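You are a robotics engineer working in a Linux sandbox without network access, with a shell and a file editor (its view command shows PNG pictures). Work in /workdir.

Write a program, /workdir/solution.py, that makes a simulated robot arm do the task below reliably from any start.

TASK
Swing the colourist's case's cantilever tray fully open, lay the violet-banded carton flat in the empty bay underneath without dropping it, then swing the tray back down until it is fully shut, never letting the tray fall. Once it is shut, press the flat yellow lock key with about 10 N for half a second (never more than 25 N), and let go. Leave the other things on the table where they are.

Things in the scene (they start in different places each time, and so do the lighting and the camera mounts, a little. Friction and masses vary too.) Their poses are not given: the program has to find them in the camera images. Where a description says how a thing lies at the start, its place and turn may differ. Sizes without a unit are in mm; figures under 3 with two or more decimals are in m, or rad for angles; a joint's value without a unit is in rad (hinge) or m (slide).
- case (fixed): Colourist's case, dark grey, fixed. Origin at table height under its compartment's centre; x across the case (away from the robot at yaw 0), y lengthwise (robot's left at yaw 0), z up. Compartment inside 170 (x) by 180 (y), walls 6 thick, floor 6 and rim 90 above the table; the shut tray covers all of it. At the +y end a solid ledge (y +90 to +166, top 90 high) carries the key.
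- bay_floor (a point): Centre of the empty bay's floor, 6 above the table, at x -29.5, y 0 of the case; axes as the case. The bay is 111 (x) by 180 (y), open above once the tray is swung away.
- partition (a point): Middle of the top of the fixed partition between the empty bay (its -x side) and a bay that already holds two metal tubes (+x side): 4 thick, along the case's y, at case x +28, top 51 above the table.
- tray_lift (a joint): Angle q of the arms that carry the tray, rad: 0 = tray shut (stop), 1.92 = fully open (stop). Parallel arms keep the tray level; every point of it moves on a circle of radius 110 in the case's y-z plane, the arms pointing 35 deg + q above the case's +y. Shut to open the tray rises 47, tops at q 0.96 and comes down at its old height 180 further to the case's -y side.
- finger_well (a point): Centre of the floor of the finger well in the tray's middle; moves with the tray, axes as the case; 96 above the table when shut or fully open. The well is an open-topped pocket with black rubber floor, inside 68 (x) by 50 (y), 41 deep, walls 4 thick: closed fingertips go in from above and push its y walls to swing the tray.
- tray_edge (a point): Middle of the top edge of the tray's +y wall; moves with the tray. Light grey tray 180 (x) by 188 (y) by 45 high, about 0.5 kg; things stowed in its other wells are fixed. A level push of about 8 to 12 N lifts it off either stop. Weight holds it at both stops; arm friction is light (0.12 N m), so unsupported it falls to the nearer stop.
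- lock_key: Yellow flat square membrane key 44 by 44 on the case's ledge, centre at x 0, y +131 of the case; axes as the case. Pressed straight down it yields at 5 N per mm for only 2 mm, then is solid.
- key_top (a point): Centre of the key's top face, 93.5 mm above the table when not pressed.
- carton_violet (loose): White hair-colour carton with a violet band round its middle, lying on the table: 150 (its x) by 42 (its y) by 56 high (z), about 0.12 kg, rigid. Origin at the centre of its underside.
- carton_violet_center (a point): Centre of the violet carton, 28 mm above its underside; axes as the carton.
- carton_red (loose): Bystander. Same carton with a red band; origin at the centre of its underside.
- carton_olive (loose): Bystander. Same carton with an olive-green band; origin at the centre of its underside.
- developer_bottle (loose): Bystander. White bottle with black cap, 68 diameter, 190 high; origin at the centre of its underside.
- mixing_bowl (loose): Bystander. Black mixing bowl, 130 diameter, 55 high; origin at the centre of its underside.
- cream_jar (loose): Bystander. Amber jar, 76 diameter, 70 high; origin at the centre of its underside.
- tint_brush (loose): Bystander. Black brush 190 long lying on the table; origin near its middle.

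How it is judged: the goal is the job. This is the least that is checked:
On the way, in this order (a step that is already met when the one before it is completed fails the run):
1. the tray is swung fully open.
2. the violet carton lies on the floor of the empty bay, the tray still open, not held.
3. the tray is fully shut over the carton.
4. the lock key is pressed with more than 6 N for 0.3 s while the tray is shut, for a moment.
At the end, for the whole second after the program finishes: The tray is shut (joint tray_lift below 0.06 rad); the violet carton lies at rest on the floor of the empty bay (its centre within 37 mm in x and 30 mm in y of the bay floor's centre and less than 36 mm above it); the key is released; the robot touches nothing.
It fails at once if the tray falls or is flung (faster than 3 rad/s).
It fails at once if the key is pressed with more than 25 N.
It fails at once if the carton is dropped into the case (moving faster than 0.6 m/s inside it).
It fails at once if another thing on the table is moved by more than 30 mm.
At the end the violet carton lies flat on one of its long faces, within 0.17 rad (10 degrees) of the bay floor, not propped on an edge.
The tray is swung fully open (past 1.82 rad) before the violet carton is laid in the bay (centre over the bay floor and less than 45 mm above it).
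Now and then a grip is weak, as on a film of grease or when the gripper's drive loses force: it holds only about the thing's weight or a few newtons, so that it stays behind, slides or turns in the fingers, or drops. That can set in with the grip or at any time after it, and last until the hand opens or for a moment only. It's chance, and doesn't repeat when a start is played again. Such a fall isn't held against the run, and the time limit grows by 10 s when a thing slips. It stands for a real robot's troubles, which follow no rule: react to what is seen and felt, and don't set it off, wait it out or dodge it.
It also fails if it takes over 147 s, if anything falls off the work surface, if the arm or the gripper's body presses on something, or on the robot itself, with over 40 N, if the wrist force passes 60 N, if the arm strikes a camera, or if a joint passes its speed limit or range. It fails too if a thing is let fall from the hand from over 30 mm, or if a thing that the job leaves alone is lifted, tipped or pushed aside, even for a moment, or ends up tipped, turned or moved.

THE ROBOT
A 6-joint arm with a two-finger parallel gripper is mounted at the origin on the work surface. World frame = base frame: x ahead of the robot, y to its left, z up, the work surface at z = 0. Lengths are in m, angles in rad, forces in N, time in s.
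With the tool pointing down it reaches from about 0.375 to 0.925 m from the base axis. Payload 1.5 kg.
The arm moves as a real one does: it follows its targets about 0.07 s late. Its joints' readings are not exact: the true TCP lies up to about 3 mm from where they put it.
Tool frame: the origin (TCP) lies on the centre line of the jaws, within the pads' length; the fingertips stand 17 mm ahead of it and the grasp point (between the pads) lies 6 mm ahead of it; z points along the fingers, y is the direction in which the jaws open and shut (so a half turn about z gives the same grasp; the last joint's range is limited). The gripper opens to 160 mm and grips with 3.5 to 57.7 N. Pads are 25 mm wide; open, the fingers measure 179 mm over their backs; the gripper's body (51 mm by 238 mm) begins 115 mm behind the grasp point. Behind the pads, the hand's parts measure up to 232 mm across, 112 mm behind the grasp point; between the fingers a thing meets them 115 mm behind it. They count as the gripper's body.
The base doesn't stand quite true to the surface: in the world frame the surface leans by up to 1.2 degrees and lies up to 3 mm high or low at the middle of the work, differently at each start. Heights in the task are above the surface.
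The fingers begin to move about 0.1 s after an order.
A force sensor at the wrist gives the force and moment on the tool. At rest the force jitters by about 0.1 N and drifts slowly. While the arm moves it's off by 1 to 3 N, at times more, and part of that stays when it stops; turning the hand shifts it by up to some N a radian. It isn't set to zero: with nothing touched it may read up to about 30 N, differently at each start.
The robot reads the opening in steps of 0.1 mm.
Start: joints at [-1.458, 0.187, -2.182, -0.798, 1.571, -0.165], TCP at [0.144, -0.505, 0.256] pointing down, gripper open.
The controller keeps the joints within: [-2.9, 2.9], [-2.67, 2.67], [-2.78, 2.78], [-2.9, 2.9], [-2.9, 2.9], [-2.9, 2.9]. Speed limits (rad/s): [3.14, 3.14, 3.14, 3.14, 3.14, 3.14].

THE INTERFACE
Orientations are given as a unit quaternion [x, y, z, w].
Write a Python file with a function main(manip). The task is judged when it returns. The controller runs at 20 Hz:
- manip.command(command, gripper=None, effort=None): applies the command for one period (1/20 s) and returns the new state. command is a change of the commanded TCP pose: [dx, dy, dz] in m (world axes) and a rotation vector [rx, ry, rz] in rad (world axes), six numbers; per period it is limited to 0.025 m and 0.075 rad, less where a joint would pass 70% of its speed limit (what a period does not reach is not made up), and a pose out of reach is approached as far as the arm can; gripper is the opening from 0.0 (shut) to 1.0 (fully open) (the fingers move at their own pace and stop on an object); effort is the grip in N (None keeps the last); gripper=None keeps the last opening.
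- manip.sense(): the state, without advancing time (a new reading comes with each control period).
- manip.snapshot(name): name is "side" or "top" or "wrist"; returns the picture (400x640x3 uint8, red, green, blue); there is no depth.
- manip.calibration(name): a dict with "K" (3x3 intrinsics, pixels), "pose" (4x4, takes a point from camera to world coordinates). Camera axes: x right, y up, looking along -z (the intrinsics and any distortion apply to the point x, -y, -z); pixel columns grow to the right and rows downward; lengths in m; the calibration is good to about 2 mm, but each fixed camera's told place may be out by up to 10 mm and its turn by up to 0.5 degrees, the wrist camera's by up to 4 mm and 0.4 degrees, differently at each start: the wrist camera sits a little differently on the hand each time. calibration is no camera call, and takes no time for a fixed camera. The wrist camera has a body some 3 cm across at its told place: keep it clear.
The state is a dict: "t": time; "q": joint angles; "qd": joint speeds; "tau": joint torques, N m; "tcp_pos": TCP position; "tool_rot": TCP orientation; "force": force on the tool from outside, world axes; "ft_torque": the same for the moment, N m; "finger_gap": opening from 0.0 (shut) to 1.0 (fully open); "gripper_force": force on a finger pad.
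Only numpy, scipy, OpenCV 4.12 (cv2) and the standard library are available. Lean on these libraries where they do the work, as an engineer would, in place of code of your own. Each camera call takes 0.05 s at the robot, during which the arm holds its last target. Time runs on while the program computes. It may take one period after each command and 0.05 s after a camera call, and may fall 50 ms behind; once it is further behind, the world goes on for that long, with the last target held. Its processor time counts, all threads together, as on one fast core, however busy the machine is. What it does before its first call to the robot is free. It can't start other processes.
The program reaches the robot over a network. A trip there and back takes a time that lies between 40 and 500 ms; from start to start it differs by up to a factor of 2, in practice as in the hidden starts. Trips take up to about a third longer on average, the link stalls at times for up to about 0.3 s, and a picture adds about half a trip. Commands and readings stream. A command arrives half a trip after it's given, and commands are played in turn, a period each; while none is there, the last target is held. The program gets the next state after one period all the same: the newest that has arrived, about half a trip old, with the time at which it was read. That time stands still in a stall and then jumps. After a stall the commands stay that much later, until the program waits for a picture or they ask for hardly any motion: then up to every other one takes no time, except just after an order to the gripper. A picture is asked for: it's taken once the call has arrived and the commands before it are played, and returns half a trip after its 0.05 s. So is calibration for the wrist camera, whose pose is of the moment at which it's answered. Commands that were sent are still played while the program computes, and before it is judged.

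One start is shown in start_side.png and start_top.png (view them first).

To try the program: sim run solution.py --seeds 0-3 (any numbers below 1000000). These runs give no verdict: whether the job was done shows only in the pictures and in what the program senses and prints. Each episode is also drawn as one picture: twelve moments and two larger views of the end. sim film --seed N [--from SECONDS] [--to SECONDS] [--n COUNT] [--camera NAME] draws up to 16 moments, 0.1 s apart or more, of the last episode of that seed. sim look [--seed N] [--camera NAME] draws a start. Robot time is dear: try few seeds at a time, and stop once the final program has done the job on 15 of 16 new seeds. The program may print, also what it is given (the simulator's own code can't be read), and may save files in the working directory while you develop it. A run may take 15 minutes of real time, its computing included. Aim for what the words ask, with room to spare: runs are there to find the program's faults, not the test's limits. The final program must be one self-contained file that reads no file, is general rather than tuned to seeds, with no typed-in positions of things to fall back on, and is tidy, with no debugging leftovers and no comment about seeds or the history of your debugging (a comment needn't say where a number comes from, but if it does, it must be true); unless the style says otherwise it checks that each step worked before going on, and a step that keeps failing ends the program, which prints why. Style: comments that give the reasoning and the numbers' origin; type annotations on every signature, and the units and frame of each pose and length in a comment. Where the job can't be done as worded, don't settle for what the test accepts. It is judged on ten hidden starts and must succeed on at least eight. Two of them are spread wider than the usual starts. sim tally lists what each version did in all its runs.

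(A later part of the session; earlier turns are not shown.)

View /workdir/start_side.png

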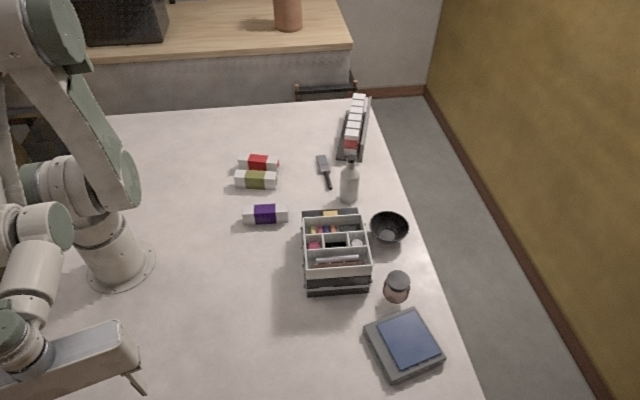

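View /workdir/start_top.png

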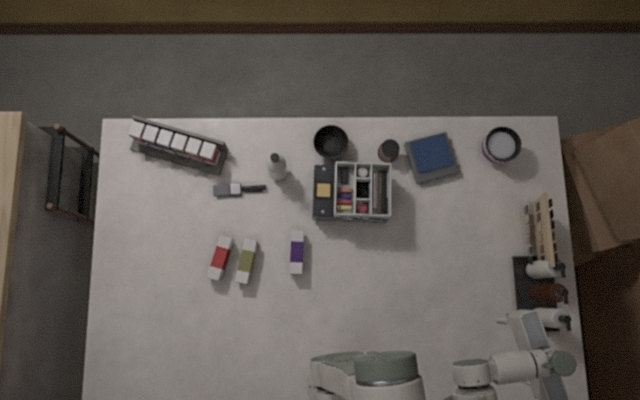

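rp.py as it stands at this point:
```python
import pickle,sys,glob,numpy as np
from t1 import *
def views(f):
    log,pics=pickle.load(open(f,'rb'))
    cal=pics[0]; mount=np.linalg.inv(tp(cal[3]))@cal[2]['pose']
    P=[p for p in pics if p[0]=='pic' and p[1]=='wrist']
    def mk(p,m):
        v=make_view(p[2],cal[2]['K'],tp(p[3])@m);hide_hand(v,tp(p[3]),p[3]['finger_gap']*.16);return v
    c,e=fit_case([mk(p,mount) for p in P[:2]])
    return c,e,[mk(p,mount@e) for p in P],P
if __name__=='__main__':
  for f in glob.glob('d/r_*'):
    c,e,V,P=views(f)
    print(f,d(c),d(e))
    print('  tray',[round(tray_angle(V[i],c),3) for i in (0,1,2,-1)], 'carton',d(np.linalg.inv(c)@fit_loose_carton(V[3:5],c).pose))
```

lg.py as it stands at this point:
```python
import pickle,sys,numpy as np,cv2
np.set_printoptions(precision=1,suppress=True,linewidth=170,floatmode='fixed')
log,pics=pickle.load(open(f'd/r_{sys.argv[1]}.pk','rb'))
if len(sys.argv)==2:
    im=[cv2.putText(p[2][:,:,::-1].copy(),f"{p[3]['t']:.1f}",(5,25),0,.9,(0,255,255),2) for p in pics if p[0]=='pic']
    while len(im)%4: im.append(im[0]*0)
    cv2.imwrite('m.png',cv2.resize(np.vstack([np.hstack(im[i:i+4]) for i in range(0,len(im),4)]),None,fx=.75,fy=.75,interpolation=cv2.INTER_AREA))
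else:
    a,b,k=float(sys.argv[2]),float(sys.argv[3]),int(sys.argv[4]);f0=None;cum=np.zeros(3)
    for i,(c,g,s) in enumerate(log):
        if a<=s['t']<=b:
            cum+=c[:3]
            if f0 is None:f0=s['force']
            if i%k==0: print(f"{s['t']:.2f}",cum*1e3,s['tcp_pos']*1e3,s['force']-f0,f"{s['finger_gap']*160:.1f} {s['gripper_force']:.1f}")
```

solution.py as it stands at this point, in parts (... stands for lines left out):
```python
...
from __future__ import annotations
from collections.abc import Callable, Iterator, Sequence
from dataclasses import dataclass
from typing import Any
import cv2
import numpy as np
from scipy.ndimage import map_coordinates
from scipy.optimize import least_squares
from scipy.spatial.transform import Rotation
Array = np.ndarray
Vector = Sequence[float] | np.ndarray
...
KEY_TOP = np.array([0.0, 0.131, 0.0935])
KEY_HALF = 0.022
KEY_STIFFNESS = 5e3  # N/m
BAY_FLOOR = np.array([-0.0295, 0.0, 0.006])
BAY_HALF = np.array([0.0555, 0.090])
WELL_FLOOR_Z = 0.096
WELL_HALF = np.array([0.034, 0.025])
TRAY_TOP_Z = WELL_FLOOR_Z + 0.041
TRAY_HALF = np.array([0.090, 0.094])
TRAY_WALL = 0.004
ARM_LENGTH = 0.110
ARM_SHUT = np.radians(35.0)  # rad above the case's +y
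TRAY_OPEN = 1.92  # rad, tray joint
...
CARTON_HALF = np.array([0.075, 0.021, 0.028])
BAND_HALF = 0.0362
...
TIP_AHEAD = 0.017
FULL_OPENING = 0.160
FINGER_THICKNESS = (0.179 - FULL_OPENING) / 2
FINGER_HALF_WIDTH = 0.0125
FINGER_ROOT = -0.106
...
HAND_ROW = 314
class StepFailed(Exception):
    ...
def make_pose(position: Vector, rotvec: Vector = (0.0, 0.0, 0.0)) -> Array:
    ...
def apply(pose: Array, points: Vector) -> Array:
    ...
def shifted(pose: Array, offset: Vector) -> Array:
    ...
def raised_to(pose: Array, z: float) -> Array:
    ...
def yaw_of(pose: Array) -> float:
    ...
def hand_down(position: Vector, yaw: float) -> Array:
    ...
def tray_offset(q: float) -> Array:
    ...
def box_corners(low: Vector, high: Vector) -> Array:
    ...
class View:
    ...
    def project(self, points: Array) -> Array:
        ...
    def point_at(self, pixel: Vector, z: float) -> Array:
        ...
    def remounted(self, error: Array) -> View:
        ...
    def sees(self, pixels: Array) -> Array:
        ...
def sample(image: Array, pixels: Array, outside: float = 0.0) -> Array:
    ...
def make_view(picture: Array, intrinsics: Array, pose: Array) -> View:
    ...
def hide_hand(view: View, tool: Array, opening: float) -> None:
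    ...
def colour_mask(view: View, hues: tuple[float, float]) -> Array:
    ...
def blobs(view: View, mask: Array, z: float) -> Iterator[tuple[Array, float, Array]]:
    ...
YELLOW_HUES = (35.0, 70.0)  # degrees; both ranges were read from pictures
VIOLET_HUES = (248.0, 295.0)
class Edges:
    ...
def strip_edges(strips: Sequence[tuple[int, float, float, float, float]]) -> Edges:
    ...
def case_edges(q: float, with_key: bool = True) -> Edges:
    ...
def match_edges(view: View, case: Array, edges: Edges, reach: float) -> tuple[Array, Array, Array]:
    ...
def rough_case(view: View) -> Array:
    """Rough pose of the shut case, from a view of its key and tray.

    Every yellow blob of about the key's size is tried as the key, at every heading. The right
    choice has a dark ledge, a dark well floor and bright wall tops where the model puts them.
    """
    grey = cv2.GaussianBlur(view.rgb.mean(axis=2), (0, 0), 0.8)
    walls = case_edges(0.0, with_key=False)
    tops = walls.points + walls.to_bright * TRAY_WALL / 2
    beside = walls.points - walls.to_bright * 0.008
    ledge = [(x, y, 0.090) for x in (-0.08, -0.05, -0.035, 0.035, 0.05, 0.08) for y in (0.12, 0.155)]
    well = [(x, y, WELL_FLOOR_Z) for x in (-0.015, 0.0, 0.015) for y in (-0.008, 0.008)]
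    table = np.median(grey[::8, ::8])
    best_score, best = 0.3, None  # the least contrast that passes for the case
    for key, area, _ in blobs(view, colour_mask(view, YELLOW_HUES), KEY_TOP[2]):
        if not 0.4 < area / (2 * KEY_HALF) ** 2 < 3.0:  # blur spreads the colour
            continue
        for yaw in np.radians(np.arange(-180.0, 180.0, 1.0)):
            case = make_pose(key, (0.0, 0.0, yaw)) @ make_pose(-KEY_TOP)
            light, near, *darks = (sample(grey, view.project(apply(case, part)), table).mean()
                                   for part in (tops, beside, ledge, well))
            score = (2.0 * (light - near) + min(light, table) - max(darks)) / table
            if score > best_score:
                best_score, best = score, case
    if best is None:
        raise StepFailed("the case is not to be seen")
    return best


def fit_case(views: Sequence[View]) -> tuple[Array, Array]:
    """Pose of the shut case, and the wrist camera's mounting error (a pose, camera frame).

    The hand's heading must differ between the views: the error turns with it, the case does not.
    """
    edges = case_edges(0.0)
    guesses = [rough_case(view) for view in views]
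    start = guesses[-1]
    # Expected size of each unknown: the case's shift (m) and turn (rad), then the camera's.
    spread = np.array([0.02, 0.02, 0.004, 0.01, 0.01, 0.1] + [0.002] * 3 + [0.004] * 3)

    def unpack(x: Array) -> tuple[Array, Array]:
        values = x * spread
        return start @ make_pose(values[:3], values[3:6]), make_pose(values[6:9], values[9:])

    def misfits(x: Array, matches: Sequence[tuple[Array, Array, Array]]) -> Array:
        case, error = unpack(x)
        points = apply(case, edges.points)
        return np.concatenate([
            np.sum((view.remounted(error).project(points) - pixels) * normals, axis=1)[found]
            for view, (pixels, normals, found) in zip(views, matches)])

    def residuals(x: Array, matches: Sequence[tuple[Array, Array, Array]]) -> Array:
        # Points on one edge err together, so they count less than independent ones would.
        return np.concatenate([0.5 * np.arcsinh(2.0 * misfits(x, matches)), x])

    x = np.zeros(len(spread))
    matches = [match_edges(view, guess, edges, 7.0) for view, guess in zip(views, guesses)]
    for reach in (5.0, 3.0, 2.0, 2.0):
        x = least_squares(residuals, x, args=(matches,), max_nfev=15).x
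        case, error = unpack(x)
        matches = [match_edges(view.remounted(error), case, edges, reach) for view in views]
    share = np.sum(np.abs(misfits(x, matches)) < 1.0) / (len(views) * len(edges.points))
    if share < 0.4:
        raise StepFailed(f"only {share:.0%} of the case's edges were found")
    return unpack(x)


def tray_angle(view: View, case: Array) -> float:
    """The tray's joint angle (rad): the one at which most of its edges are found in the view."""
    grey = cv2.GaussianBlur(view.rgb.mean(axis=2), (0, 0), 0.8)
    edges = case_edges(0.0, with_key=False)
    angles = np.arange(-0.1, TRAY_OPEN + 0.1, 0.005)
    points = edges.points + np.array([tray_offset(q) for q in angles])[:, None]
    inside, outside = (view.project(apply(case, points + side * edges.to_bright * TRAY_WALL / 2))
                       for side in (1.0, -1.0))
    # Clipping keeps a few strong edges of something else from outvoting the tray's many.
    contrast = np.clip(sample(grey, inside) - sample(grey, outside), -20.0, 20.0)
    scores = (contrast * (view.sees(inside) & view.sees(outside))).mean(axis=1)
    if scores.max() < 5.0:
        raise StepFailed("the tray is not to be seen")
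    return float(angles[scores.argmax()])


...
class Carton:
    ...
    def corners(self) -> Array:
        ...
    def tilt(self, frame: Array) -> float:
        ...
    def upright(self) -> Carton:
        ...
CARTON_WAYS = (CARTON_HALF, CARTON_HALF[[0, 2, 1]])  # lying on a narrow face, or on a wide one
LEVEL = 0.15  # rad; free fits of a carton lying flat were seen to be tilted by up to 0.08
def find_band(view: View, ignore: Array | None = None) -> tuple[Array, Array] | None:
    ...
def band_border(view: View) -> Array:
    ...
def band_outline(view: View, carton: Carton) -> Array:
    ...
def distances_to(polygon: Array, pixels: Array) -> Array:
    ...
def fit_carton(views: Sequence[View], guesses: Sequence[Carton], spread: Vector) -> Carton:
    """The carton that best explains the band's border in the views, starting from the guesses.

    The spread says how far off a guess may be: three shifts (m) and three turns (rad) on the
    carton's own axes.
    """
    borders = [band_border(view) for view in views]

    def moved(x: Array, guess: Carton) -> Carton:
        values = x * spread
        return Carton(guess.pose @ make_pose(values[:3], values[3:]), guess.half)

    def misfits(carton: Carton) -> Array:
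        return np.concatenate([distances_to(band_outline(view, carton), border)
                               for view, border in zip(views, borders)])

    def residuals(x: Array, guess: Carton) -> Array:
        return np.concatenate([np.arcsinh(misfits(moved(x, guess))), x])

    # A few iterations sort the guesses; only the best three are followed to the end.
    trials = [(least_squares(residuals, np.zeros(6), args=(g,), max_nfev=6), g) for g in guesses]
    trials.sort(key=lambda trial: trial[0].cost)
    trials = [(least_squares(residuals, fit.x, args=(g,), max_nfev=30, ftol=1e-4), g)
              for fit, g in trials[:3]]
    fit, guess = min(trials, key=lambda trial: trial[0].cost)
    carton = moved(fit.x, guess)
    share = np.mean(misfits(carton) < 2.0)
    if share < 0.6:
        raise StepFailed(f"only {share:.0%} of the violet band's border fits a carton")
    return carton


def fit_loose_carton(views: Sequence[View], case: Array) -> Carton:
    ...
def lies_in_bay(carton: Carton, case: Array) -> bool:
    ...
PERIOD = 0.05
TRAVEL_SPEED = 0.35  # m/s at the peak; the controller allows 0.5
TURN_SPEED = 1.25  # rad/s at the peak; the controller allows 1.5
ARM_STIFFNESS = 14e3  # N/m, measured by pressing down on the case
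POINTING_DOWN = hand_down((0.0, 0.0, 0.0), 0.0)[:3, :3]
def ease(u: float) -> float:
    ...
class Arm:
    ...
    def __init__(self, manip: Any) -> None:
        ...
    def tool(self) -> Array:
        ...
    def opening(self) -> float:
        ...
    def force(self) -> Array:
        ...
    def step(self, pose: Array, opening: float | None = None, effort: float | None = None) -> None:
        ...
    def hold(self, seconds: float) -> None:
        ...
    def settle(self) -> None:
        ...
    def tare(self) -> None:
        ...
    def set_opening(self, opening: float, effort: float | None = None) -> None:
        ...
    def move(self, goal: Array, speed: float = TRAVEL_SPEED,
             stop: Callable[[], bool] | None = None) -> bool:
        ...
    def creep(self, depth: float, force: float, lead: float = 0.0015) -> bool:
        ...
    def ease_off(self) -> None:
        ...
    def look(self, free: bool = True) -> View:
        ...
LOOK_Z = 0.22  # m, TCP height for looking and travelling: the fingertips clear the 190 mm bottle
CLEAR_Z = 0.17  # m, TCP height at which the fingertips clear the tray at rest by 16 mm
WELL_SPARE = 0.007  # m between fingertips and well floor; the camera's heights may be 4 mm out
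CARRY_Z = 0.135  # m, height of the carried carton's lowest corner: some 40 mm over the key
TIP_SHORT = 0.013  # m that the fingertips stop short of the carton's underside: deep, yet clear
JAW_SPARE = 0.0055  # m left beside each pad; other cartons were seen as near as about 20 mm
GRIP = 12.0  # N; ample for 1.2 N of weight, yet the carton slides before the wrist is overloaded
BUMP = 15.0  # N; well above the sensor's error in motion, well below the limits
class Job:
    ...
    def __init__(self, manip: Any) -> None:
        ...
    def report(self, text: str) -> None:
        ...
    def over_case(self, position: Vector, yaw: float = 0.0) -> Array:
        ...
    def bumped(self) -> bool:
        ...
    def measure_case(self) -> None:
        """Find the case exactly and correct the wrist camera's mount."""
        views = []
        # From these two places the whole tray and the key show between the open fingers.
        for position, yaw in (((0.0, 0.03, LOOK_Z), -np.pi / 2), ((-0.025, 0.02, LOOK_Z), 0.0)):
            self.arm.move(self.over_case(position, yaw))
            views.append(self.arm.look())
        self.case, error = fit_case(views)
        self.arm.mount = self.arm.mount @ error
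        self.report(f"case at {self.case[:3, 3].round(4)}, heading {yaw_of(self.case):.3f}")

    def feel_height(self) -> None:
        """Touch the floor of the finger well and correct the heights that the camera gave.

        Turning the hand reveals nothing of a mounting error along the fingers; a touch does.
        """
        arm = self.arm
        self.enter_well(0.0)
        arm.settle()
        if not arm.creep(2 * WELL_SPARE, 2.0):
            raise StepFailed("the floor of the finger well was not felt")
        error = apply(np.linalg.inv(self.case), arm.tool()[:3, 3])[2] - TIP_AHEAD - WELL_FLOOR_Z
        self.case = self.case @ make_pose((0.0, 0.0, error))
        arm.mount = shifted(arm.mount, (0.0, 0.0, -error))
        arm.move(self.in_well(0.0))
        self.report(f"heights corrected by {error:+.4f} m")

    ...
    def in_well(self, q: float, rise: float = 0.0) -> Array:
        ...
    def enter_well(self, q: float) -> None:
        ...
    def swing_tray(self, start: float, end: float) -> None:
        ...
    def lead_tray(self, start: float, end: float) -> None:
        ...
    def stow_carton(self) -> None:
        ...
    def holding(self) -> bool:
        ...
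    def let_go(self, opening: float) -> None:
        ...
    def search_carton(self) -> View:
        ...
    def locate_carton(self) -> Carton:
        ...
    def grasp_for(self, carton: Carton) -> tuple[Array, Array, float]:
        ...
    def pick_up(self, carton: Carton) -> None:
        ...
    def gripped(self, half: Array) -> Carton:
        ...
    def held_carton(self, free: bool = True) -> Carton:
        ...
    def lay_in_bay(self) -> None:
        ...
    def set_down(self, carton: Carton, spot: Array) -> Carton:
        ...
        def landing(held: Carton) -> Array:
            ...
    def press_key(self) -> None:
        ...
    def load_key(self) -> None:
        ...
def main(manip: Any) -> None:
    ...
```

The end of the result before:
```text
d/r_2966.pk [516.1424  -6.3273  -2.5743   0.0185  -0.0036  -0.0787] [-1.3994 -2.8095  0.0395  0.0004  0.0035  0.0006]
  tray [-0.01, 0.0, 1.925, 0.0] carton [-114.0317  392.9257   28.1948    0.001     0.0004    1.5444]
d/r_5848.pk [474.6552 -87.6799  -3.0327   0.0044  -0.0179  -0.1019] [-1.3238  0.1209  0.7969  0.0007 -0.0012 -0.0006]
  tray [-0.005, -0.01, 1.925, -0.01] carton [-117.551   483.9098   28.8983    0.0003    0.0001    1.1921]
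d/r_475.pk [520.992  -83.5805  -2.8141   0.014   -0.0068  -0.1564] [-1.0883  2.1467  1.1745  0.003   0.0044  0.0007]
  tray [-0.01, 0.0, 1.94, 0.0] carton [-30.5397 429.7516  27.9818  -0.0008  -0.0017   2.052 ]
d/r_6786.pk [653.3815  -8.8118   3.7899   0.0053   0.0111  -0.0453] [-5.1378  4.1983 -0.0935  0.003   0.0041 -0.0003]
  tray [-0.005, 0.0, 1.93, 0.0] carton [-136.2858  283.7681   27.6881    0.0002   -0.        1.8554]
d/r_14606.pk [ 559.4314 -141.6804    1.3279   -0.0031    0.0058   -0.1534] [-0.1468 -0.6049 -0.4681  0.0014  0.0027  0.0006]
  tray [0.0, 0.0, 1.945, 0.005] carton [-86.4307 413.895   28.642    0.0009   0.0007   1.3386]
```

```bash
cd /workdir; cat > t6.py <<'E'
from rp import *
import solution
for hr in (345,314):
  solution.HAND_ROW=hr
  c,e,V,P=views('d/r_6786.pk');print(hr,d(c),d(e))
  log,pics=pickle.load(open('d/r_6786.pk','rb'));cal=pics[0]; mount=np.linalg.inv(tp(cal[3]))@cal[2]['pose']
  E=case_edges(0.)
  for v,p in zip(V[:2],P):
    print(' rough',d(rough_case(View(v.rgb,v.intrinsics,tp(p[3])@mount,v.hidden))))
    q,n,fo=match_edges(v,c,E,2.);r=np.sum((q-v.project(apply(c,E.points)))*n,1);print(np.mean(fo&(abs(r)<1)))
E
python3 t6.py
```

```text
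345 [649.2634 -12.84     3.9069   0.0034   0.0109  -0.0437] [-1.8255  0.7408 -0.849   0.0017  0.0014 -0.0001]
 rough [649.7277  -4.1499   0.       0.       0.      -0.0349]
0.8571428571428571
 rough [647.9668 -11.7024   0.       0.       0.      -0.0524]
0.8142857142857143
314 [653.3815  -8.8118   3.7899   0.0053   0.0111  -0.0453] [-5.1378  4.1983 -0.0935  0.003   0.0041 -0.0003]
 rough [649.7277  -4.1499   0.       0.       0.      -0.0349]
0.4607142857142857
 rough [647.9154 -11.6858   0.       0.       0.      -0.0524]
0.8142857142857143
```

```bash
cd /workdir; cat > ed.py <<'E'
s=open('solution.py').read()
def rep(a,b):
    global s
    assert s.count(a)==1,(s.count(a),a); s=s.replace(a,b)
def span(a,b,new):
    global s
    i=s.index(a);j=s.index(b,i);s=s[:i]+new+s[j:]
def save(): open('solution.py','w').write(s); open('dev.py','w').write(s+open('wrap.py').read())
E
python3 - <<'E'
exec(open('ed.py').read())
rep('''def fit_case(''','''def wall_contrast(view: View, case: Array, offsets: Array) -> Array:
    """How well the tray's walls show (grey levels) were it moved by each offset (m, case frame)."""
    grey = cv2.GaussianBlur(view.rgb.mean(axis=2), (0, 0), 0.8)
    edges = case_edges(0.0, with_key=False)
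    points = edges.points + offsets[:, None]
    inside, outside = (view.project(apply(case, points + side * edges.to_bright * TRAY_WALL / 2))
                       for side in (1.0, -1.0))
    # Clipping keeps a few strong edges of something else from outvoting the tray's many.
    contrast = np.clip(sample(grey, inside) - sample(grey, outside), -20.0, 20.0)
    return (contrast * view.sees(inside)).mean(axis=1)


def align_case(view: View) -> Array:
    """Pose of the shut case to about a wall's thickness, even if the hand hides part of the key."""
    rough = rough_case(view)
    steps = np.arange(-0.015, 0.0151, 0.0015)
    offsets = np.array([(x, y, 0.0) for x in steps for y in steps])
    poses = [rough @ make_pose((0.0, 0.0, 0.0), (0.0, 0.0, turn)) for turn in np.linspace(-0.06, 0.06, 7)]
    scores = np.array([wall_contrast(view, pose, offsets) for pose in poses])
    turn, offset = np.unravel_index(scores.argmax(), scores.shape)
    return poses[turn] @ make_pose(offsets[offset])


def fit_case(''')
rep("guesses = [rough_case(view) for view in views]","guesses = [align_case(view) for view in views]")
span("    def misfits(x: Array, matches","    def residuals(x: Array, matches",'''    def misfits(x: Array, matches: Sequence[tuple[Array, Array, Array]]) -> list[Array]:
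        case, error = unpack(x)
        points = apply(case, edges.points)
        return [np.sum((view.remounted(error).project(points) - pixels) * normals, axis=1)[found]
                for view, (pixels, normals, found) in zip(views, matches)]

''')
rep("return np.concatenate([0.5 * np.arcsinh(2.0 * misfits(x, matches)), x])","return np.concatenate([0.5 * np.arcsinh(2.0 * part) for part in misfits(x, matches)] + [x])")
rep("guess, edges, 7.0)","guess, edges, 4.0)")
rep("for reach in (5.0, 3.0, 2.0, 2.0)","for reach in (3.0, 2.0, 2.0)")
rep("max_nfev=15).x","max_nfev=25).x")
span("    share = np.sum(np.abs(misfits","        raise StepFailed(f\"only {share","""    share = min(np.sum(np.abs(part) < 1.0) for part in misfits(x, matches)) / len(edges.points)
    if share < 0.5:
""")
span("    grey = cv2.GaussianBlur(view.rgb.mean(axis=2), (0, 0), 0.8)\n    edges = case_edges(0.0, with_key=False)\n    angles","    if scores.max() < 5.0",'''    angles = np.arange(-0.1, TRAY_OPEN + 0.1, 0.005)
    scores = wall_contrast(view, case, np.array([tray_offset(q) for q in angles]))
''')
rep("((0.0, 0.03, LOOK_Z), -np.pi / 2)","((0.0, 0.055, LOOK_Z), -np.pi / 2)")
rep("arm.creep(2 * WELL_SPARE, 2.0)","arm.creep(WELL_SPARE + 0.009, 2.0)")
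save()
E
cat >> rp.py <<'E'
    E=case_edges(0.)
    print('  share',[round(np.mean(fo&(abs(np.sum((q-v.project(apply(c,E.points)))*n,1))<1)),2) for v in V[:2] for q,n,fo in [match_edges(v,c,E,2.)]])
    print('  ',wall_contrast(V[-1],c,np.array([tray_offset(q) for q in np.arange(-.06,.081,.01)])).round(1),wall_contrast(V[2],c,np.array([tray_offset(q) for q in 1.92+np.arange(-.06,.061,.01)])).round(1))
E
time python3 rp.py
```

```text
d/r_2966.pk [516.1529  -6.3322  -2.5773   0.0185  -0.0036  -0.0786] [-1.3861 -2.8423  0.0331  0.0005  0.0036  0.0006]
  tray [-0.01, 0.0, 1.925, 0.0] carton [-114.0214  392.9408   28.1861    0.001     0.0004    1.5444]
  share [np.float64(0.86), np.float64(0.92)]
   [ 4.1  5.3  6.5  9.3 12.1 13.6 14.1 13.9 13.1  9.   6.3  5.   4.9  4.2  1.6] [ 1.   1.6  2.9  4.6  8.5 11.9 13.1 12.9 11.8 10.1  5.9  4.1  4. ]
d/r_5848.pk [474.6554 -87.6435  -3.0209   0.0046  -0.0178  -0.1019] [-1.2656  0.1097  0.7917  0.0007 -0.001  -0.0005]
  tray [-0.005, -0.01, 1.92, -0.01] carton [-117.5206  483.9108   28.8678    0.0003    0.0001    1.1921]
  share [np.float64(0.82), np.float64(0.81)]
   [ 3.5  6.   7.7  9.5 13.9 15.3 14.2 13.7 12.4 10.   6.7  4.   2.6  1.8  1.5] [ 1.9  1.8  3.   3.5  6.5 10.2 14.2 13.7 12.3 10.4  5.8  2.   1.4]
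d/r_475.pk [521.0431 -83.5901  -2.8167   0.0139  -0.0072  -0.1564] [-1.0925  2.148   1.1754  0.003   0.0044  0.0006]
  tray [-0.01, 0.0, 1.935, 0.0] carton [-30.5613 429.7529  27.9757  -0.0008  -0.0017   2.052 ]
  share [np.float64(0.78), np.float64(0.91)]
   [ 4.6  5.8  6.8 10.  12.6 13.7 13.8 13.5 12.   7.8  6.   3.7  3.1  2.   0.4] [ 2.7  2.3  2.6  3.3  6.3 10.9 13.8 14.  14.  13.8 10.4  6.4  4.8]
d/r_6786.pk [649.3548 -12.7469   3.8453   0.0043   0.0101  -0.0437] [-1.7334  0.5332 -0.8774  0.0025  0.0017 -0.    ]
  tray [0.0, 0.0, 1.925, 0.005] carton [-135.7836  283.4212   28.5148    0.0001    0.0001    1.8532]
  share [np.float64(0.75), np.float64(0.81)]
   [ 3.6  5.1  6.4  8.3 11.2 11.4 11.8 11.8 11.6 11.2  8.1  6.   5.4  4.6  2.8] [-0.2 -0.2  0.8  1.1  4.7  8.1 10.2 10.4  9.4  7.9  3.6  1.  -0.6]
d/r_14606.pk [ 559.4481 -141.6983    1.3413   -0.0033    0.0057   -0.1534] [-0.1542 -0.5852 -0.4675  0.0014  0.0027  0.0006]
  tray [0.0, 0.005, 1.935, 0.005] carton [-86.4574 413.9017  28.6656   0.0009   0.0008   1.3387]
  share [np.float64(0.82), np.float64(0.84)]
   [ 0.1  1.3  3.5  5.8  9.6 11.2 12.4 12.7 12.3 12.1  9.3  7.   5.6  4.7  4.1] [-1.9 -3.1 -2.8 -2.9 -1.7  2.7  5.3  5.9  5.8  4.9  1.6  0.6 -0.6]

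real	0m5.662s
user	0m6.033s
sys	0m0.309s
```

```bash
cd /workdir; python3 lg.py 14606; python3 - <<'E'
exec(open('ed.py').read())
rep('''"""How well the tray's walls show (grey levels) were it moved by each offset (m, case frame)."""
    grey = cv2.GaussianBlur(view.rgb.mean(axis=2), (0, 0), 0.8)''','''"""How well the tray's walls show (-1 to 1) were it moved by each offset (m, case frame)."""
    grey = np.log(cv2.GaussianBlur(view.rgb.mean(axis=2), (0, 0), 0.8) + 10.0)  # alike in any light''')
rep("np.clip(sample(grey, inside) - sample(grey, outside), -20.0, 20.0)","np.clip((sample(grey, inside) - sample(grey, outside)) / 0.1, -1.0, 1.0)")
rep("if scores.max() < 5.0","if scores.max() < 0.25")
rep("    return float(angles[scores.argmax()])","""    # The peak is flat-topped, being as wide as a wall, so its middle is taken.
    return float(angles[(scores > 0.8 * scores.max()) & (abs(angles - angles[scores.argmax()]) < 0.1)].mean())""")
save()
E
cat > t7.py <<'E'
from rp import *
for f in glob.glob('d/r_*'):
    c,e,V,P=views(f);A=np.arange(-.1,2.02,.005);o=[]
    for i in (2,-1):
        sc=wall_contrast(V[i],c,np.array([tray_offset(q) for q in A]));o+=[tray_angle(V[i],c),sc.max(),sc[abs(A-A[sc.argmax()])>.1].max()]
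    print(f,d(c),np.array(o))
E
python3 t7.py
```

View /workdir/m.png

```text
d/r_2966.pk [516.1529  -6.3322  -2.5773   0.0185  -0.0036  -0.0786] [1.925  0.6506 0.278  0.0025 0.7126 0.202 ]
d/r_5848.pk [474.6554 -87.6435  -3.0209   0.0046  -0.0178  -0.1019] [ 1.93    0.7227  0.3649 -0.0025  0.7755  0.2121]
d/r_475.pk [521.0431 -83.5901  -2.8167   0.0139  -0.0072  -0.1564] [ 1.935   0.7096  0.2457 -0.0025  0.6935  0.2112]
d/r_6786.pk [649.3548 -12.7469   3.8453   0.0043   0.0101  -0.0437] [1.93   0.539  0.333  0.005  0.5942 0.1462]
d/r_14606.pk [ 559.4481 -141.6983    1.3413   -0.0033    0.0057   -0.1534] [1.9325 0.2979 0.2806 0.01   0.6408 0.1136]
```

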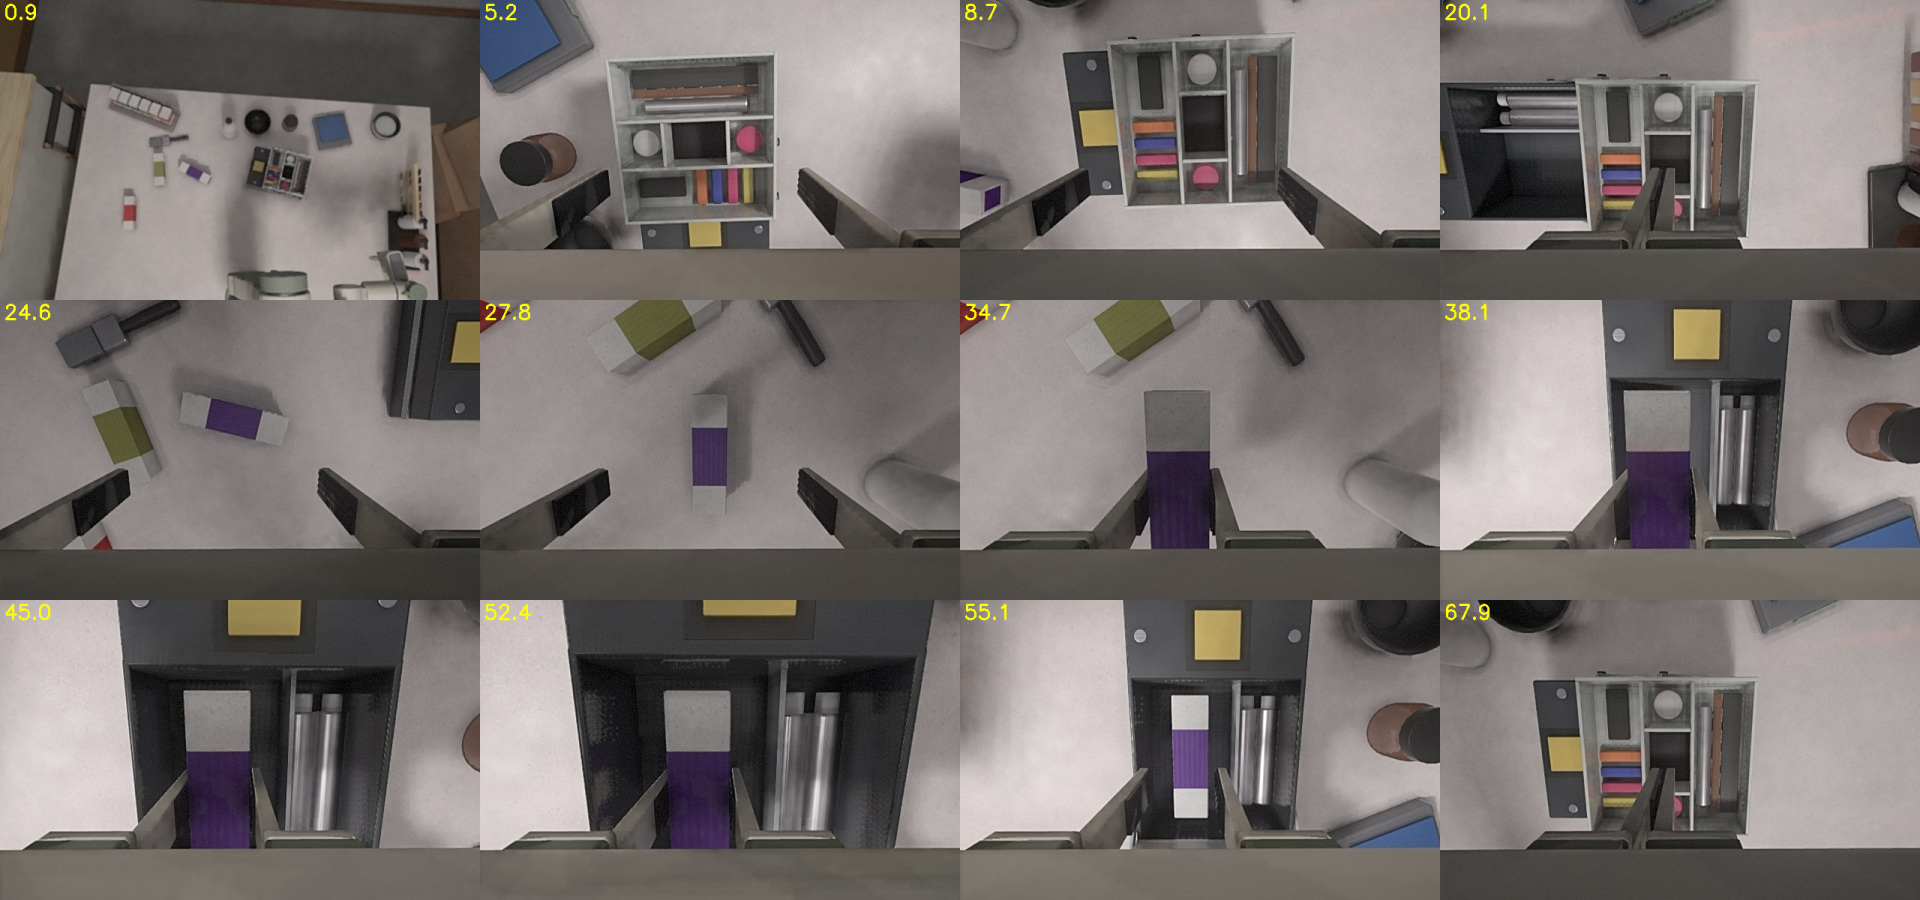

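```bash
cd /workdir; cat > t8.py <<'E'
from rp import *
for f in glob.glob('d/r_*'):
    c,e,V,P=views(f);A=np.arange(-.1,2.02,.01)
    for i in (2,-1):
      S=np.array([wall_contrast(V[i],c,np.array([tray_offset(q)+(dx,0,0) for q in A])) for dx in np.arange(-.004,.0041,.001)]);sc=S.max(0)
      print(f,S.max(1).round(2),A[sc.argmax()].round(2),sc[abs(A-A[sc.argmax()])>.1].max().round(2))
E
python3 t8.py
```

```text
d/r_2966.pk [0.4  0.67 0.7  0.71 0.65 0.33 0.23 0.3  0.34] 1.92 0.29
d/r_2966.pk [0.27 0.29 0.43 0.66 0.71 0.72 0.64 0.42 0.21] 0.01 0.27
d/r_5848.pk [0.48 0.71 0.72 0.77 0.72 0.35 0.31 0.29 0.32] 1.94 0.36
d/r_5848.pk [0.22 0.28 0.39 0.49 0.78 0.79 0.78 0.64 0.36] -0.0 0.3
d/r_475.pk [0.33 0.42 0.65 0.7  0.7  0.65 0.35 0.34 0.28] 1.93 0.35
d/r_475.pk [0.2  0.27 0.34 0.49 0.69 0.71 0.7  0.6  0.3 ] -0.0 0.29
d/r_6786.pk [0.52 0.66 0.66 0.65 0.54 0.31 0.27 0.27 0.26] 1.93 0.33
d/r_6786.pk [0.29 0.24 0.36 0.59 0.59 0.59 0.49 0.25 0.19] -0.0 0.29
d/r_14606.pk [0.65 0.65 0.63 0.54 0.3  0.27 0.27 0.24 0.27] 1.93 0.32
d/r_14606.pk [0.27 0.33 0.48 0.65 0.64 0.6  0.51 0.25 0.2 ] 0.01 0.27
```

```bash
cd /workdir; python3 - <<'E'
exec(open('ed.py').read())
rep("    scores = wall_contrast(view, case, np.array([tray_offset(q) for q in angles]))\n","""    arc = np.array([tray_offset(q) for q in angles])
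    # Seen from 180 mm further on, the tray was found up to 3 mm to one side of its arc.
    scores = np.max([wall_contrast(view, case, arc + (aside, 0.0, 0.0))
                     for aside in np.linspace(-0.0045, 0.0045, 7)], axis=0)
""")
rep("if scores.max() < 0.25","if scores.max() < 0.4:  # the tray scored 0.59 or more in pictures, other things up to 0.36\n#X")
s=s.replace("\n#X:","")
rep("np.arange(-0.1, TRAY_OPEN + 0.1, 0.005)","np.arange(-0.1, TRAY_OPEN + 0.1, 0.01)")
save()
E
python3 t7.py; sim run dev.py --seeds 7,8,11,12 || sim run dev.py --seeds 10-13
```

```text
d/r_2966.pk [516.1529  -6.3322  -2.5773   0.0185  -0.0036  -0.0786] [ 1.93    0.6506  0.278  -0.      0.7126  0.202 ]
d/r_5848.pk [474.6554 -87.6435  -3.0209   0.0046  -0.0178  -0.1019] [ 1.935   0.7227  0.3649 -0.      0.7755  0.2121]
d/r_475.pk [521.0431 -83.5901  -2.8167   0.0139  -0.0072  -0.1564] [ 1.935   0.7096  0.2457 -0.      0.6935  0.2112]
d/r_6786.pk [649.3548 -12.7469   3.8453   0.0043   0.0101  -0.0437] [1.93   0.539  0.333  0.005  0.5942 0.1462]
d/r_14606.pk [ 559.4481 -141.6983    1.3413   -0.0033    0.0057   -0.1534] [1.935  0.2979 0.2806 0.01   0.6408 0.1136]
seed 7: ran (80.27 s, 1.66 s of it while the program computed)
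  peaks (forces smoothed over 0.04 s; joint_speed as a share of its limit): {'wrist_N': 23.25, 'joint_speed': 0.45}
  printed:
       8.4 s  case at [ 0.5158 -0.154  -0.0015], heading -0.078
      16.9 s  heights corrected by -0.0020 m
      24.8 s  tray at 1.93 rad
      30.9 s  carton at [0.416 0.238 0.029], tilted 0.00 rad
      37.5 s     held [-1.  -0.5 -0.6] pitch 0.01 gap 42.0 pad 12.0
      40.8 s     held [ 0.2 -0.5 -1.1] pitch -0.03 gap 42.0 pad 12.0
      46.5 s     held [-0.7  0.1 -2.2] pitch -0.01 gap 42.0 pad 12.0
      53.0 s     held [ 0.2 -0.3  1.6] pitch -0.00 gap 42.0 pad 12.0
              bay offset [ 1.8  0.7 28.1] tilt 0.039 [0.075 0.021 0.028]
      55.8 s  the carton lies flat in the bay
      68.7 s  tray at -0.00 rad
      77.7 s  key pressed with 11.8 N for 0.63 s
      78.5 s  done
    tag 3617
seed 8: ran (76.48 s, 1.77 s of it while the program computed)
  peaks (forces smoothed over 0.04 s; joint_speed as a share of its limit): {'wrist_N': 16.27, 'joint_speed': 0.46}
  printed:
       9.0 s  case at [ 0.6468 -0.0306  0.0007], heading -0.173
      16.9 s  heights corrected by -0.0013 m
      24.6 s  tray at 1.94 rad
      29.9 s  carton at [0.434 0.237 0.027], tilted 0.00 rad
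      36.3 s     held [-0.   0.2  0.9] pitch -0.01 gap 42.0 pad 12.0
      39.4 s     held [-2.9 -0.1  7. ] pitch 0.11 gap 42.0 pad 12.0
      44.6 s     held [ 2.3 -0.1 -0.2] pitch -0.08 gap 42.0 pad 12.0
      49.8 s     held [ 1.7  0.1 -0.3] pitch -0.06 gap 42.0 pad 12.0
              bay offset [ 0.5 -1.1 28.1] tilt 0.01 [0.075 0.021 0.028]
      52.5 s  the carton lies flat in the bay
      65.0 s  tray at -0.00 rad
      74.0 s  key pressed with 10.1 N for 0.59 s
      74.8 s  done
    tag 345
seed 11: ran (10.83 s, 0.54 s of it while the program computed)
  peaks (forces smoothed over 0.04 s; joint_speed as a share of its limit): {'wrist_N': 5.19, 'joint_speed': 0.41}
  printed:
    Stopped: the case is not to be seen
    tag 9902
seed 12: ran (73.83 s, 1.79 s of it while the program computed)
  peaks (forces smoothed over 0.04 s; joint_speed as a share of its limit): {'wrist_N': 16.82, 'joint_speed': 0.41}
  printed:
       8.7 s  case at [ 0.6201 -0.0095  0.0041], heading -0.120
      16.0 s  heights corrected by -0.0022 m
      23.8 s  tray at 1.93 rad
      30.4 s  carton at [0.427 0.134 0.026], tilted 0.00 rad
      36.9 s     held [ 2.4 -0.3 -3.2] pitch -0.07 gap 42.0 pad 12.0
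      38.9 s     held [ 1.  -0.1 -3.2] pitch -0.03 gap 42.0 pad 12.0
      43.3 s     held [ 0.7 -0.5 -0.9] pitch -0.01 gap 42.0 pad 12.0
      47.9 s     held [ 3.  -0.4 -3.3] pitch -0.08 gap 42.0 pad 12.0
              bay offset [ 1.1  0.7 27.7] tilt 0.011 [0.075 0.021 0.028]
      50.4 s  the carton lies flat in the bay
      62.9 s  tray at 0.00 rad
      71.4 s  key pressed with 9.6 N for 0.59 s
      72.2 s  done
    tag 4836
seed 7 drawn, picture: /workdir/pics/film_12_7.png
seed 8 drawn, picture: /workdir/pics/film_12_8.png
seed 11 drawn, picture: /workdir/pics/film_12_11.png
seed 12 drawn, picture: /workdir/pics/film_12_12.png
4 run
```

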